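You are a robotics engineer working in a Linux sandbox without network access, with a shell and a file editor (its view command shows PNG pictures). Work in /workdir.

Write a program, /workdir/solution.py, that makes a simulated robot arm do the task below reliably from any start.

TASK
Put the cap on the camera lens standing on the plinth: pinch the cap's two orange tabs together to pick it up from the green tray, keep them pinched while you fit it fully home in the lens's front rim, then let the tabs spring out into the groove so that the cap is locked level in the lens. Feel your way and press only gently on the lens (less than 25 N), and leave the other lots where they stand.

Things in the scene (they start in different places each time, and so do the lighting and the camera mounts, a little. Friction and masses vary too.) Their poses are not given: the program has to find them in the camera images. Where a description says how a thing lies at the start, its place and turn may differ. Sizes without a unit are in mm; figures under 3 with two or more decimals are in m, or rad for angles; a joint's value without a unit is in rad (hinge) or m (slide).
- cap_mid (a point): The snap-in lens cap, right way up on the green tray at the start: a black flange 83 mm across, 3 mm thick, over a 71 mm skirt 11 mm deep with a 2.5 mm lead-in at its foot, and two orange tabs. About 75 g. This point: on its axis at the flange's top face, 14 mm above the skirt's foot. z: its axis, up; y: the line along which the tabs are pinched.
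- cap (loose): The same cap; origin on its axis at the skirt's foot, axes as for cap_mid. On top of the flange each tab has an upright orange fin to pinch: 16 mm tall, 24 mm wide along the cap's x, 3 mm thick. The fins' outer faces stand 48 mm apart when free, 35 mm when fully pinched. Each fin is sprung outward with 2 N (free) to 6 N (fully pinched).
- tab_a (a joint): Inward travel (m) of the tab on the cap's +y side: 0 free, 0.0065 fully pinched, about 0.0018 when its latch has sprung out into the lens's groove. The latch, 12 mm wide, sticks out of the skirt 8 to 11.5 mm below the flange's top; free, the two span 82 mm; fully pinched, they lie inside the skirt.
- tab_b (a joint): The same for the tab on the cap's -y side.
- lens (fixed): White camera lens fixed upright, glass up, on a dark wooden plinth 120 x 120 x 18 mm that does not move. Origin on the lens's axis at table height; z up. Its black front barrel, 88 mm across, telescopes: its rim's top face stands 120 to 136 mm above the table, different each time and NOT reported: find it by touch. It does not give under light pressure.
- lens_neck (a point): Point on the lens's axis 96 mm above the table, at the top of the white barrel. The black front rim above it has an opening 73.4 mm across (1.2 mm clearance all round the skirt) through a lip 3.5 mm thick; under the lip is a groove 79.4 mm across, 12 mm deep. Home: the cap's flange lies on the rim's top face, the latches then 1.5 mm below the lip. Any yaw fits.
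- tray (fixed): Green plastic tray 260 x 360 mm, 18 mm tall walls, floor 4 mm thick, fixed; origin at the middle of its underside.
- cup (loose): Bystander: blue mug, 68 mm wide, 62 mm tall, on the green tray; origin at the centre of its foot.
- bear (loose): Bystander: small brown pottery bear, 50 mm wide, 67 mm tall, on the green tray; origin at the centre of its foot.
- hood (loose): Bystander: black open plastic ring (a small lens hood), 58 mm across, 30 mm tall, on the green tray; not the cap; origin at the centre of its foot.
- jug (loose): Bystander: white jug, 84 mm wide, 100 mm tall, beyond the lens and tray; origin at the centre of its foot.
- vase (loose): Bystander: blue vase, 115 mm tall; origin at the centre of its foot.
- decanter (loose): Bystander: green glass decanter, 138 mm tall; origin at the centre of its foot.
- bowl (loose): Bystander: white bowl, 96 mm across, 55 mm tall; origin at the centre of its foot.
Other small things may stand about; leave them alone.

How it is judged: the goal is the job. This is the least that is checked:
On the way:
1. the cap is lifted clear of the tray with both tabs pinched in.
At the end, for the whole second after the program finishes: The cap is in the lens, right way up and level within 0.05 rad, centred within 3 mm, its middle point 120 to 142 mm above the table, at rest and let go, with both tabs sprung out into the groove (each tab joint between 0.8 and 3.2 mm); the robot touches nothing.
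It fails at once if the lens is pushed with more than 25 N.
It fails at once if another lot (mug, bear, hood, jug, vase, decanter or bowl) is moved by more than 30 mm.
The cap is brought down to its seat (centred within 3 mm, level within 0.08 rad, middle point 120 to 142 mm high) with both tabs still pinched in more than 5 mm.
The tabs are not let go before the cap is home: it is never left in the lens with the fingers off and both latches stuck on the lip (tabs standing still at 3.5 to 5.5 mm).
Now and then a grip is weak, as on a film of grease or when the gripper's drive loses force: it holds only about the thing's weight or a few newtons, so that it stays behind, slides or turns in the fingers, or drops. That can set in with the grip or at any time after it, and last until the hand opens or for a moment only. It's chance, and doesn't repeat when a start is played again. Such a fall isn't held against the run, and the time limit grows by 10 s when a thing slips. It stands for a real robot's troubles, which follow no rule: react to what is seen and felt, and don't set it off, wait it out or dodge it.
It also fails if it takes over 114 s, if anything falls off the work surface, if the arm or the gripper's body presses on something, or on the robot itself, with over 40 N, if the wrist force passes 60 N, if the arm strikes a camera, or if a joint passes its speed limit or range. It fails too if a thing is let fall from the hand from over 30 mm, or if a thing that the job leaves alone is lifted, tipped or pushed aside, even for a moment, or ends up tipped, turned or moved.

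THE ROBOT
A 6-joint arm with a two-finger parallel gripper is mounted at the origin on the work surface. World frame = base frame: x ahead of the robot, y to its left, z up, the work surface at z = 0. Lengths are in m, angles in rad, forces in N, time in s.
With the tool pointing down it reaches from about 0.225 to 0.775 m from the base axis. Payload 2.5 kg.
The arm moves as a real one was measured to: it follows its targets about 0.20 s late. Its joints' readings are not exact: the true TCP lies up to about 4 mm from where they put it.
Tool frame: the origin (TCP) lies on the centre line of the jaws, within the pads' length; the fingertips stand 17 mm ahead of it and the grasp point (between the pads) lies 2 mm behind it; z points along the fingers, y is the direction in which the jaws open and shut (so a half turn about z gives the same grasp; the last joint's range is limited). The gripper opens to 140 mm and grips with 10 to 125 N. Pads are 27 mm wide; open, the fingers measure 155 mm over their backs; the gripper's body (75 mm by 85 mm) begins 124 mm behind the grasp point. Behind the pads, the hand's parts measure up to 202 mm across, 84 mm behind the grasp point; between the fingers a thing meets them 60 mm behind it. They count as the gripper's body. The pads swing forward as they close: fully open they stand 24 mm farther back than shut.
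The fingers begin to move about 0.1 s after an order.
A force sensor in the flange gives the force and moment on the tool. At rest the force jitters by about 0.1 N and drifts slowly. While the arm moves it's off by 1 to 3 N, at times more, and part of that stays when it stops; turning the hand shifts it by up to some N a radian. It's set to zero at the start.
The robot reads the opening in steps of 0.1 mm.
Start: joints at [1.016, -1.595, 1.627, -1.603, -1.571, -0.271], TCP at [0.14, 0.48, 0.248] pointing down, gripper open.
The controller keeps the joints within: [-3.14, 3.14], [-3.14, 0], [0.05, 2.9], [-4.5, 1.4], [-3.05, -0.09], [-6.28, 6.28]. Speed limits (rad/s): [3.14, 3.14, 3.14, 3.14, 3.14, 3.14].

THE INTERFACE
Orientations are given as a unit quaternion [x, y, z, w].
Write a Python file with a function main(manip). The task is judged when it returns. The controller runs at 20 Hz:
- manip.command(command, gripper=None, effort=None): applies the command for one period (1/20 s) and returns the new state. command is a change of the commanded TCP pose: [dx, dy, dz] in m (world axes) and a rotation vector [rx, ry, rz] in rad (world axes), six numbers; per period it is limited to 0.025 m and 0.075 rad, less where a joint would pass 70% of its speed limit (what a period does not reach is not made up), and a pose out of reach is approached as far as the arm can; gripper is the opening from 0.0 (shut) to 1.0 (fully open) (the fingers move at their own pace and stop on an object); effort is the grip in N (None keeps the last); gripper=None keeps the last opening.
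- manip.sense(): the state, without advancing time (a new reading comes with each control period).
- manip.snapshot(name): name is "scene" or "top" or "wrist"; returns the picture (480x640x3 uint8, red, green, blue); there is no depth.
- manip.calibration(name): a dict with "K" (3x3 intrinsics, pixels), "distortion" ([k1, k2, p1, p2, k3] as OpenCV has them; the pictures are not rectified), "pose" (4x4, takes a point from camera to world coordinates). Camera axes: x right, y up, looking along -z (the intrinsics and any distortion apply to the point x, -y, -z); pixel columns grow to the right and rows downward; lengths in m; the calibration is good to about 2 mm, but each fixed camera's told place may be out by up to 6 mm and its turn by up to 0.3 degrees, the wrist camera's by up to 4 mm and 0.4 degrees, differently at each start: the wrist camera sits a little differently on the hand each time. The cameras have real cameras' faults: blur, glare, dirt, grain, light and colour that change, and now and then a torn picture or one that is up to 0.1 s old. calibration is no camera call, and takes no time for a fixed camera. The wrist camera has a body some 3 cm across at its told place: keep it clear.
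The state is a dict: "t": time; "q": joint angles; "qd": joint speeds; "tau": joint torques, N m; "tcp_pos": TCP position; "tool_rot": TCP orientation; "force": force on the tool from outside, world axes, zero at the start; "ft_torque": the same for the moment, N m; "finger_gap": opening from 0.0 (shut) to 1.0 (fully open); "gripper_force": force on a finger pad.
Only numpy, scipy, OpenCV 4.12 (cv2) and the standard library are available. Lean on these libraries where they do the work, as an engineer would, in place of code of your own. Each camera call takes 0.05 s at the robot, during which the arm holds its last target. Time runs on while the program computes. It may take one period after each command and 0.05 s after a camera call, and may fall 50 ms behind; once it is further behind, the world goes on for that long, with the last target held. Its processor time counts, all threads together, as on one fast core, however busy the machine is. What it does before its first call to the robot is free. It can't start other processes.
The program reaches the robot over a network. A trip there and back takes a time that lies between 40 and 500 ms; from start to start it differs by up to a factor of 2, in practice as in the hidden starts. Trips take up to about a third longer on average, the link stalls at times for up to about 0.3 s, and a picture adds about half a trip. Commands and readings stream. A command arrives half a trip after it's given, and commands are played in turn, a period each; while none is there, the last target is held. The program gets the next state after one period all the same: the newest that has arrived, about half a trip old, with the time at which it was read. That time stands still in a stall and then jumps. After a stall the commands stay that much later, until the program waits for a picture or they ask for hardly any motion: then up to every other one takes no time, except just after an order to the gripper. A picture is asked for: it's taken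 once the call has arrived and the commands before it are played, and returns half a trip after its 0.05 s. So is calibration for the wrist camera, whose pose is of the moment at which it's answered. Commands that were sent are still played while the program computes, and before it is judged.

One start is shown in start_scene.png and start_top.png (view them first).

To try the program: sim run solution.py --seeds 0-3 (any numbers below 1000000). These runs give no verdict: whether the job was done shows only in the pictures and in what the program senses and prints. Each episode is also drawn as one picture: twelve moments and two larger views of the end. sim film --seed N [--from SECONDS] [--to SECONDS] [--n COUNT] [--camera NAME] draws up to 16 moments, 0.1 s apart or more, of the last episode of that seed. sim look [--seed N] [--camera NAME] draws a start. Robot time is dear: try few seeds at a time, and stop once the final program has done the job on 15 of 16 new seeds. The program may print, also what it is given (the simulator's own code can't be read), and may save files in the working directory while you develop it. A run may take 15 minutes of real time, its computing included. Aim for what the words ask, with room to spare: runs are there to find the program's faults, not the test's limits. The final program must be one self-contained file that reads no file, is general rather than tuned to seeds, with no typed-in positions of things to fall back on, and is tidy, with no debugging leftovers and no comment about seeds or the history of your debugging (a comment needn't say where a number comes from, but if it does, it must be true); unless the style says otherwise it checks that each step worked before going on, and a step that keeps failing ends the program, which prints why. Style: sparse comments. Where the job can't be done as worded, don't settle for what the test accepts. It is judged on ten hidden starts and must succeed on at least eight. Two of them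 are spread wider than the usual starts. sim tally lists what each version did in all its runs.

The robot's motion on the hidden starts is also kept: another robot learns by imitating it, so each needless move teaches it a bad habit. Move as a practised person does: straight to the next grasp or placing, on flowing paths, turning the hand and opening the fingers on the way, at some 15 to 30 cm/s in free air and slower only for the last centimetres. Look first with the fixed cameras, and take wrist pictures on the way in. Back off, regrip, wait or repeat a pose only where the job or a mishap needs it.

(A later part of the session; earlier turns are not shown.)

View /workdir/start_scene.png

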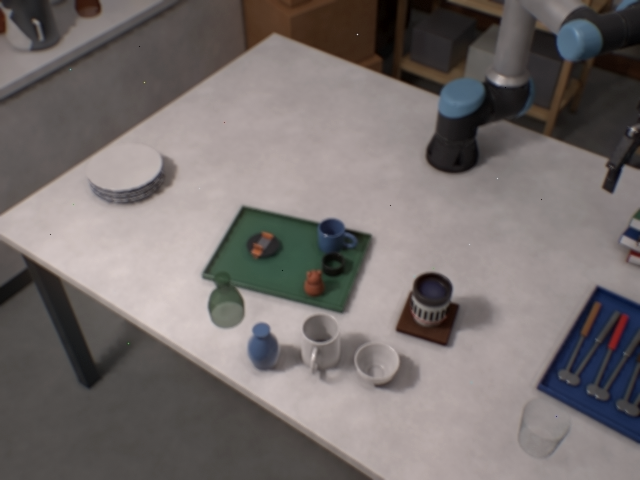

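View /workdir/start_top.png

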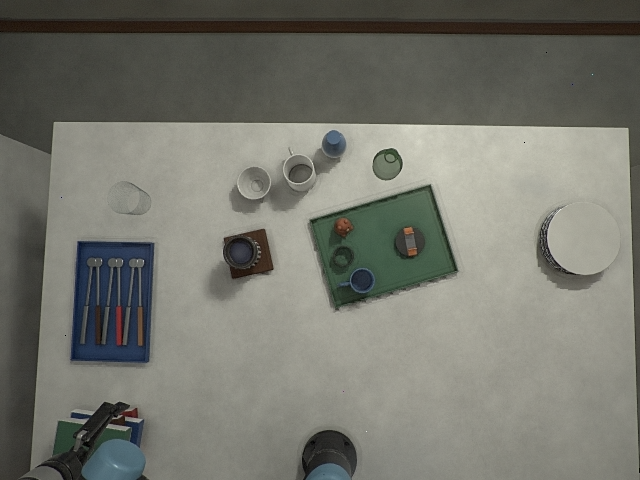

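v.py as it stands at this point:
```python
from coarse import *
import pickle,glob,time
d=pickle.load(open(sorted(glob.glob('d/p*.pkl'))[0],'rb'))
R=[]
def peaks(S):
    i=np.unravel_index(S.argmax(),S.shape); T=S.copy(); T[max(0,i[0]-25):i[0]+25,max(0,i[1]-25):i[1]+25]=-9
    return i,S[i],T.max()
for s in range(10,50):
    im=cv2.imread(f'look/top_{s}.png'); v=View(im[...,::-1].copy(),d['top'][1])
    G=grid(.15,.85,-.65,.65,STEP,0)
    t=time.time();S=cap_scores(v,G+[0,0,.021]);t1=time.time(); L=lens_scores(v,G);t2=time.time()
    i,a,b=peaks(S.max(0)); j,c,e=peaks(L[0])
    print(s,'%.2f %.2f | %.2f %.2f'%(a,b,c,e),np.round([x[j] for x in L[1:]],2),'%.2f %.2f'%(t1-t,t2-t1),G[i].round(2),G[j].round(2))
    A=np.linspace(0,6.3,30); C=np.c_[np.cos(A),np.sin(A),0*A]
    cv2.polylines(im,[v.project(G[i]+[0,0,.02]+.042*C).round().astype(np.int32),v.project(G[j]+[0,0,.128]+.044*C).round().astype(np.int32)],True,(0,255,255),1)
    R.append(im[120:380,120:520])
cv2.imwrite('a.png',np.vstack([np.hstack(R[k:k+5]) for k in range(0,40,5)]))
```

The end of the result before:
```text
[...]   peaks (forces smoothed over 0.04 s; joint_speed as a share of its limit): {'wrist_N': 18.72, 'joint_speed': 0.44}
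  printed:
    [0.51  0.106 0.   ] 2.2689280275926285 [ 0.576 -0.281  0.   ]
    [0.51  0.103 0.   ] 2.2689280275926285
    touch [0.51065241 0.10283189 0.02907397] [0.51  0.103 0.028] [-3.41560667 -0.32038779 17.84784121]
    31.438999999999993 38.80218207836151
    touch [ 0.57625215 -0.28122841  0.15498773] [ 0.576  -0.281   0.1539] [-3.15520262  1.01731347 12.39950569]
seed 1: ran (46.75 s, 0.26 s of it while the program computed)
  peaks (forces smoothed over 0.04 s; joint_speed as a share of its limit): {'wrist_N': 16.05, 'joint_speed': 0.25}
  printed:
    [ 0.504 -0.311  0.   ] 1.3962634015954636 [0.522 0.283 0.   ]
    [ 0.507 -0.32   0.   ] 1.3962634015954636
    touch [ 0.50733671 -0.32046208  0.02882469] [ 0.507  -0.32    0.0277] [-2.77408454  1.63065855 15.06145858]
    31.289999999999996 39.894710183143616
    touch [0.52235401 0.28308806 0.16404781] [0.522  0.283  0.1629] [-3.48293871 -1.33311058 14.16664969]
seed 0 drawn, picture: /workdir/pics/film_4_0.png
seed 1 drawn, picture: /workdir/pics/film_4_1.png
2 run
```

```bash
cd /workdir; cat > v.py <<'E'
import pickle,glob,cv2,numpy as np
np.set_printoptions(precision=2,suppress=True,linewidth=150)
for k,f in enumerate(sorted(glob.glob('d/q*.pkl'))):
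    d=pickle.load(open(f,'rb'))
    R=[p[1][...,::-1] for p in d['pics'][2:]]
    R+=[R[0]*0]*(12-len(R))
    cv2.imwrite(f'a{k}.png',np.vstack([np.hstack(R[k:k+3]) for k in range(0,12,3)]))
    if k==0:
      for tag in('touchcap','close','touchlens'):
        L=[l for l in d['log'] if l[0]==tag]
        for l in L[-36:]: s=l[3];print(tag,'%.2f'%s['t'],l[1]*1e3,s['tcp_pos']*1e3,s['force'],s['ft_torque'],'%.1f %.1f'%(s['finger_gap']*140,s['gripper_force']))
E
python3 v.py
```

View /workdir/a0.png

View /workdir/a1.png

```text
touchcap 19.67 [ 507. -320.   30.] [ 507.   -320.     31.12] [0.46 0.25 0.53] [0.02 0.01 0.  ] 66.0 0.0
touchcap 19.70 [ 507.  -320.    29.9] [ 507.   -320.     31.06] [0.52 0.07 0.64] [0.02 0.01 0.01] 66.0 0.0
touchcap 19.77 [ 507.  -320.    29.8] [ 507.   -320.     30.93] [0.48 0.13 0.28] [ 0.03  0.02 -0.  ] 66.0 0.0
touchcap 19.82 [ 507.  -320.    29.7] [ 507.   -320.     30.83] [0.57 0.13 0.47] [ 0.    0.02 -0.01] 66.0 0.0
touchcap 19.88 [ 507.  -320.    29.6] [ 507.   -320.     30.73] [0.68 0.23 0.42] [ 0.01  0.03 -0.01] 66.0 0.0
touchcap 19.91 [ 507.  -320.    29.5] [ 507.01 -320.     30.67] [0.59 0.07 0.35] [ 0.02  0.02 -0.01] 66.0 0.0
touchcap 19.94 [ 507.  -320.    29.4] [ 507.  -320.    30.6] [0.54 0.21 0.39] [ 0.01 -0.    0.  ] 66.0 0.0
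touchcap 19.98 [ 507.  -320.    29.3] [ 507.   -320.     30.52] [0.41 0.29 0.53] [ 0.02  0.01 -0.02] 66.0 0.0
touchcap 20.06 [ 507.  -320.    29.2] [ 507.01 -320.     30.35] [0.2  0.37 0.56] [ 0.03  0.   -0.  ] 66.0 0.0
touchcap 20.10 [ 507.  -320.    29.1] [ 507.   -320.     30.24] [0.41 0.28 0.11] [ 0.02  0.03 -0.02] 66.0 0.0
touchcap 20.15 [ 507. -320.   29.] [ 507.   -319.99   30.13] [0.33 0.21 0.32] [0.02 0.02 0.  ] 66.0 0.0
touchcap 20.22 [ 507.  -320.    28.9] [ 507.   -320.     29.99] [0.38 0.49 0.47] [ 0.01  0.01 -0.  ] 66.0 0.0
touchcap 20.25 [ 507.  -320.    28.8] [ 507.   -320.     29.93] [0.57 0.26 0.4 ] [ 0.02 -0.   -0.  ] 66.0 0.0
touchcap 20.31 [ 507.  -320.    28.7] [ 507.   -320.     29.81] [0.46 0.3  0.21] [0.01 0.02 0.  ] 66.0 0.0
touchcap 20.36 [ 507.  -320.    28.6] [ 507.   -320.     29.73] [0.19 0.45 0.23] [ 0.02  0.02 -0.  ] 66.0 0.0
touchcap 20.42 [ 507.  -320.    28.5] [ 507.01 -320.     29.63] [0.68 0.52 0.19] [ 0. -0.  0.] 66.0 0.0
touchcap 20.47 [ 507.  -320.    28.4] [ 507.01 -320.     29.52] [0.57 0.25 0.19] [0.02 0.03 0.  ] 66.0 0.0
touchcap 20.49 [ 507.  -320.    28.3] [ 507.   -320.     29.46] [0.61 0.37 0.29] [ 0.02  0.02 -0.  ] 66.0 0.0
touchcap 20.54 [ 507.  -320.    28.2] [ 507.   -320.     29.34] [0.64 0.4  0.49] [ 0.02  0.01 -0.01] 66.0 0.0
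touchcap 20.62 [ 507.  -320.    28.1] [ 507.   -320.01   29.19] [0.44 0.08 0.4 ] [ 0.01 -0.   -0.01] 66.0 0.0
touchcap 20.68 [ 507. -320.   28.] [ 507.   -320.     29.07] [0.51 0.32 1.64] [ 0.07  0.1  -0.01] 66.0 0.6
touchcap 20.71 [ 507.  -320.    27.9] [ 507.01 -320.01   29.04] [0.26 0.6  2.58] [ 0.18  0.26 -0.02] 66.0 1.1
touchcap 20.76 [ 507.  -320.    27.8] [ 507.02 -320.04   29.02] [-0.18  0.68  3.88] [ 0.23  0.35 -0.01] 66.0 1.6
touchcap 20.82 [ 507.  -320.    27.7] [ 507.06 -320.09   28.99] [-0.32  0.88  5.13] [ 0.28  0.47 -0.01] 66.0 2.2
touchcap 20.87 [ 507.  -320.    27.7] [ 507.08 -320.12   28.97] [-0.48  0.75  5.89] [ 0.31  0.55 -0.03] 66.0 2.7
touchcap 20.92 [ 507.  -320.    27.7] [ 507.09 -320.16   28.95] [-0.9   1.03  6.74] [ 0.36  0.67 -0.03] 66.0 3.2
touchcap 20.97 [ 507.  -320.    27.7] [ 507.11 -320.19   28.92] [-0.74  1.29  7.99] [ 0.41  0.74 -0.03] 66.0 3.7
touchcap 20.99 [ 507.  -320.    27.7] [ 507.13 -320.2    28.91] [-0.81  1.3   8.22] [ 0.42  0.77 -0.01] 66.0 4.0
touchcap 21.04 [ 507.  -320.    27.7] [ 507.15 -320.24   28.9 ] [-1.29  1.42  9.58] [ 0.5   0.86 -0.04] 66.0 4.5
touchcap 21.12 [ 507.  -320.    27.7] [ 507.2  -320.29   28.88] [-1.29  1.57 10.98] [ 0.56  0.97 -0.03] 66.0 5.3
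touchcap 21.16 [ 507.  -320.    27.7] [ 507.22 -320.32   28.86] [-1.36  1.66 11.87] [ 0.59  1.03 -0.04] 66.0 5.7
touchcap 21.22 [ 507.  -320.    27.7] [ 507.26 -320.36   28.85] [-1.43  1.82 13.26] [ 0.65  1.12 -0.04] 66.0 6.4
touchcap 21.26 [ 507.  -320.    27.7] [ 507.28 -320.4    28.84] [-1.59  2.03 13.94] [ 0.69  1.2  -0.03] 66.0 6.8
touchcap 21.31 [ 507.  -320.    27.7] [ 507.31 -320.43   28.83] [-1.74  2.04 14.77] [ 0.72  1.23 -0.04] 66.0 7.1
touchcap 21.34 [ 507.  -320.    27.7] [ 507.32 -320.44   28.82] [-1.92  2.21 14.8 ] [ 0.72  1.26 -0.04] 66.0 7.3
touchcap 21.39 [ 507.  -320.    27.7] [ 507.34 -320.46   28.82] [-1.92  2.17 15.27] [ 0.75  1.29 -0.03] 66.0 7.4
close 21.87 [ 507.   -320.     33.82] [ 507.34 -320.48   28.82] [-2.03  2.05 15.55] [ 0.76  1.31 -0.03] 66.0 7.5
close 21.91 [ 507.   -320.     33.82] [ 507.34 -320.47   28.85] [-1.57  1.62 13.46] [ 0.58  1.09 -0.02] 66.0 6.6
close 21.96 [ 507.   -320.     33.82] [ 507.3  -320.43   28.91] [-0.35  0.39  8.32] [ 0.1   0.54 -0.02] 66.0 4.0
close 22.01 [ 507.   -320.     33.82] [ 507.25 -320.35   29.02] [ 1.17 -0.14  2.29] [-0.13 -0.07 -0.  ] 66.0 1.1
close 22.07 [ 507.   -320.     33.82] [ 507.06 -320.08   29.33] [1.04 0.46 0.13] [ 0.03  0.02 -0.02] 66.0 0.0
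close 22.09 [ 507.   -320.     33.82] [ 507.01 -320.02   29.61] [0.73 0.6  0.2 ] [ 0.02  0.02 -0.01] 66.0 0.0
close 22.14 [ 507.   -320.     33.82] [ 506.99 -319.99   30.38] [ 0.76  0.74 -0.16] [0.02 0.02 0.01] 66.0 0.0
close 22.22 [ 507.   -320.     33.82] [ 507.   -320.01   31.66] [0.7  0.57 0.19] [0.01 0.01 0.01] 66.0 0.0
close 22.23 [ 507.   -320.     33.82] [ 507.01 -320.01   31.8 ] [0.94 0.33 0.13] [ 0.01  0.   -0.02] 66.0 0.0
close 22.27 [ 507.   -320.     33.82] [ 507.02 -320.02   32.49] [1.02 0.28 0.33] [ 0.01 -0.01 -0.02] 66.0 0.0
close 22.35 [ 507.   -320.     33.82] [ 507.03 -320.02   33.16] [0.6  0.4  0.19] [0.01 0.01 0.  ] 52.0 0.0
close 22.40 [ 507.   -320.     33.82] [ 507.17 -320.12   33.62] [-0.26  2.34  8.36] [ 0.52  0.2  -0.01] 39.6 4.6
close 22.44 [ 507.   -320.     33.82] [ 507.42 -320.4    34.37] [-1.24  1.61 17.29] [ 0.51  0.72 -0.  ] 31.6 38.2
close 22.50 [ 507.   -320.     33.82] [ 507.58 -320.53   34.68] [0.57 0.6  9.76] [ 0.04 -0.02  0.01] 31.3 40.2
close 22.55 [ 507.   -320.     33.82] [ 507.57 -320.53   34.68] [0.97 0.32 8.92] [-0.05 -0.13  0.01] 31.3 40.0
close 22.62 [ 507.   -320.     33.82] [ 507.57 -320.53   34.7 ] [1.25 0.31 8.56] [-0.09 -0.2  -0.01] 31.3 40.0
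close 22.65 [ 507.   -320.     33.82] [ 507.57 -320.53   34.69] [1.12 0.1  8.29] [-0.1  -0.22 -0.01] 31.3 39.9
close 22.71 [ 507.   -320.     33.82] [ 507.57 -320.53   34.69] [1.32 0.17 8.19] [-0.12 -0.23 -0.  ] 31.3 39.9
close 22.76 [ 507.   -320.     33.82] [ 507.56 -320.52   34.68] [ 1.35 -0.02  8.31] [-0.13 -0.24 -0.  ] 31.3 39.9
close 22.82 [ 507.   -320.     33.82] [ 507.56 -320.53   34.69] [1.38 0.01 8.29] [-0.14 -0.25  0.02] 31.3 39.9
close 22.85 [ 507.   -320.     33.82] [ 507.56 -320.53   34.69] [ 1.41 -0.07  8.04] [-0.14 -0.25  0.  ] 31.3 39.9
close 22.90 [ 507.   -320.     33.82] [ 507.57 -320.52   34.7 ] [1.4  0.15 8.22] [-0.14 -0.26  0.01] 31.3 39.9
close 22.95 [ 507.   -320.     33.82] [ 507.57 -320.53   34.7 ] [1.42 0.2  8.25] [-0.13 -0.25 -0.01] 31.3 39.9
close 22.99 [ 507.   -320.     33.82] [ 507.57 -320.53   34.7 ] [1.38 0.12 8.15] [-0.15 -0.26 -0.  ] 31.3 39.9
close 23.04 [ 507.   -320.     33.82] [ 507.56 -320.52   34.69] [1.32 0.13 8.08] [-0.14 -0.26  0.01] 31.3 39.9
close 23.12 [ 507.   -320.     33.82] [ 507.56 -320.53   34.69] [1.52 0.05 8.25] [-0.14 -0.25  0.  ] 31.3 39.9
close 23.17 [ 507.   -320.     33.82] [ 507.56 -320.53   34.69] [1.44 0.03 8.27] [-0.14 -0.27  0.  ] 31.3 39.9
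close 23.22 [ 507.   -320.     33.82] [ 507.56 -320.53   34.69] [ 1.49 -0.01  8.11] [-0.14 -0.26 -0.01] 31.3 39.9
close 23.27 [ 507.   -320.     33.82] [ 507.56 -320.52   34.69] [1.41 0.12 8.23] [-0.13 -0.26 -0.  ] 31.3 39.9
close 23.32 [ 507.   -320.     33.82] [ 507.57 -320.52   34.69] [1.33 0.01 8.04] [-0.15 -0.27 -0.  ] 31.3 39.9
touchlens 42.28 [522.  283.  164.4] [521.95 282.99 165.47] [1.17 1.15 0.05] [ 0.03 -0.01 -0.01] 31.3 39.2
touchlens 42.34 [522.  283.  164.3] [521.95 282.99 165.36] [1.11 1.2  0.19] [ 0.03  0.01 -0.02] 31.3 39.2
touchlens 42.38 [522.  283.  164.2] [521.95 282.99 165.28] [1.03 1.15 0.04] [0.02 0.   0.01] 31.3 39.2
touchlens 42.41 [522.  283.  164.1] [521.95 282.99 165.21] [0.98 1.33 0.02] [ 0.02  0.01 -0.01] 31.3 39.2
touchlens 42.49 [522. 283. 164.] [521.96 282.99 165.05] [ 1.06  1.29 -0.19] [ 0.01 -0.01 -0.01] 31.3 39.2
touchlens 42.51 [522.  283.  163.9] [521.95 282.99 165.02] [ 1.26  1.42 -0.06] [ 0.02  0.01 -0.02] 31.3 39.2
touchlens 42.56 [522.  283.  163.8] [521.95 282.99 164.91] [ 0.87  1.28 -0.13] [ 0.02  0.02 -0.01] 31.3 39.2
touchlens 42.63 [522.  283.  163.7] [521.96 282.99 164.77] [ 0.98  1.16 -0.1 ] [ 0.02  0.01 -0.01] 31.3 39.2
touchlens 42.69 [522.  283.  163.6] [521.95 282.99 164.65] [ 0.93  1.35 -0.07] [ 0.02 -0.01 -0.02] 31.3 39.2
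touchlens 42.72 [522.  283.  163.5] [521.95 282.99 164.6 ] [ 1.07  1.4  -0.05] [ 0.03  0.   -0.  ] 31.3 39.2
touchlens 42.77 [522.  283.  163.4] [521.97 282.99 164.51] [0.78 1.05 0.42] [ 0.    0.04 -0.01] 31.3 39.3
touchlens 42.83 [522.  283.  163.3] [522.   283.   164.46] [0.35 0.97 1.43] [-0.03  0.11  0.  ] 31.3 39.5
touchlens 42.88 [522.  283.  163.2] [522.02 283.01 164.43] [0.22 0.72 2.12] [-0.06  0.19 -0.01] 31.3 39.6
touchlens 42.93 [522.  283.  163.1] [522.04 283.01 164.4 ] [0.   0.71 2.96] [-0.08  0.27 -0.01] 31.3 39.7
touchlens 42.98 [522. 283. 163.] [522.07 283.01 164.37] [-0.12  0.77  3.93] [-0.11  0.34 -0.  ] 31.3 39.9
touchlens 43.04 [522.  283.  162.9] [522.09 283.02 164.34] [-0.31  0.48  5.07] [-0.12  0.42 -0.  ] 31.3 40.0
touchlens 43.09 [522.  283.  162.9] [522.12 283.03 164.31] [-0.58  0.51  5.84] [-0.15  0.48  0.  ] 31.3 40.2
touchlens 43.14 [522.  283.  162.9] [522.14 283.04 164.28] [-0.76  0.43  6.71] [-0.17  0.55 -0.  ] 31.3 40.3
touchlens 43.19 [522.  283.  162.9] [522.16 283.04 164.25] [-0.96  0.35  7.48] [-0.18  0.62  0.01] 31.3 40.5
touchlens 43.24 [522.  283.  162.9] [522.18 283.04 164.22] [-1.18  0.14  8.32] [-0.22  0.69  0.01] 31.3 40.6
touchlens 43.29 [522.  283.  162.9] [522.21 283.05 164.2 ] [-1.39  0.29  9.11] [-0.24  0.77 -0.01] 31.3 40.7
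touchlens 43.34 [522.  283.  162.9] [522.23 283.06 164.17] [-1.57  0.19 10.05] [-0.28  0.84 -0.  ] 31.3 40.9
touchlens 43.39 [522.  283.  162.9] [522.26 283.07 164.14] [-1.5  -0.22 10.93] [-0.3  0.9  0. ] 31.3 41.0
touchlens 43.42 [522.  283.  162.9] [522.28 283.07 164.13] [-1.68 -0.09 11.38] [-0.32  0.96  0.01] 31.3 41.1
touchlens 43.49 [522.  283.  162.9] [522.31 283.08 164.09] [-1.92 -0.15 12.57] [-0.34  1.02  0.  ] 31.3 41.3
touchlens 43.54 [522.  283.  162.9] [522.33 283.08 164.07] [-2.09 -0.2  12.86] [-0.35  1.06  0.  ] 31.3 41.4
touchlens 43.55 [522.  283.  162.9] [522.33 283.08 164.07] [-2.07 -0.18 12.9 ] [-0.35  1.08  0.  ] 31.3 41.4
touchlens 43.60 [522.  283.  162.9] [522.35 283.09 164.06] [-2.02 -0.36 13.24] [-0.35  1.1   0.  ] 31.3 41.4
touchlens 43.67 [522.  283.  162.9] [522.35 283.09 164.06] [-2.33 -0.32 13.67] [-0.38  1.16  0.  ] 31.3 41.5
touchlens 43.72 [522.  283.  162.9] [522.35 283.09 164.05] [-2.1  -0.35 13.67] [-0.38  1.17  0.01] 31.3 41.5
touchlens 43.79 [522.  283.  162.9] [522.35 283.09 164.04] [-2.06 -0.47 13.66] [-0.4   1.19  0.01] 31.3 41.5
touchlens 43.82 [522.  283.  162.9] [522.36 283.08 164.05] [-2.28 -0.38 13.64] [-0.4   1.18  0.01] 31.3 41.5
touchlens 43.87 [522.  283.  162.9] [522.35 283.09 164.05] [-2.27 -0.43 13.74] [-0.39  1.2   0.  ] 31.3 41.5
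touchlens 43.94 [522.  283.  162.9] [522.36 283.08 164.05] [-2.34 -0.44 13.95] [-0.4   1.18  0.01] 31.3 41.5
touchlens 43.98 [522.  283.  162.9] [522.35 283.09 164.05] [-2.21 -0.61 13.76] [-0.39  1.2   0.02] 31.3 41.5
touchlens 44.04 [522.  283.  162.9] [522.35 283.09 164.05] [-2.48 -0.26 13.85] [-0.4   1.19 -0.  ] 31.3 41.5
```

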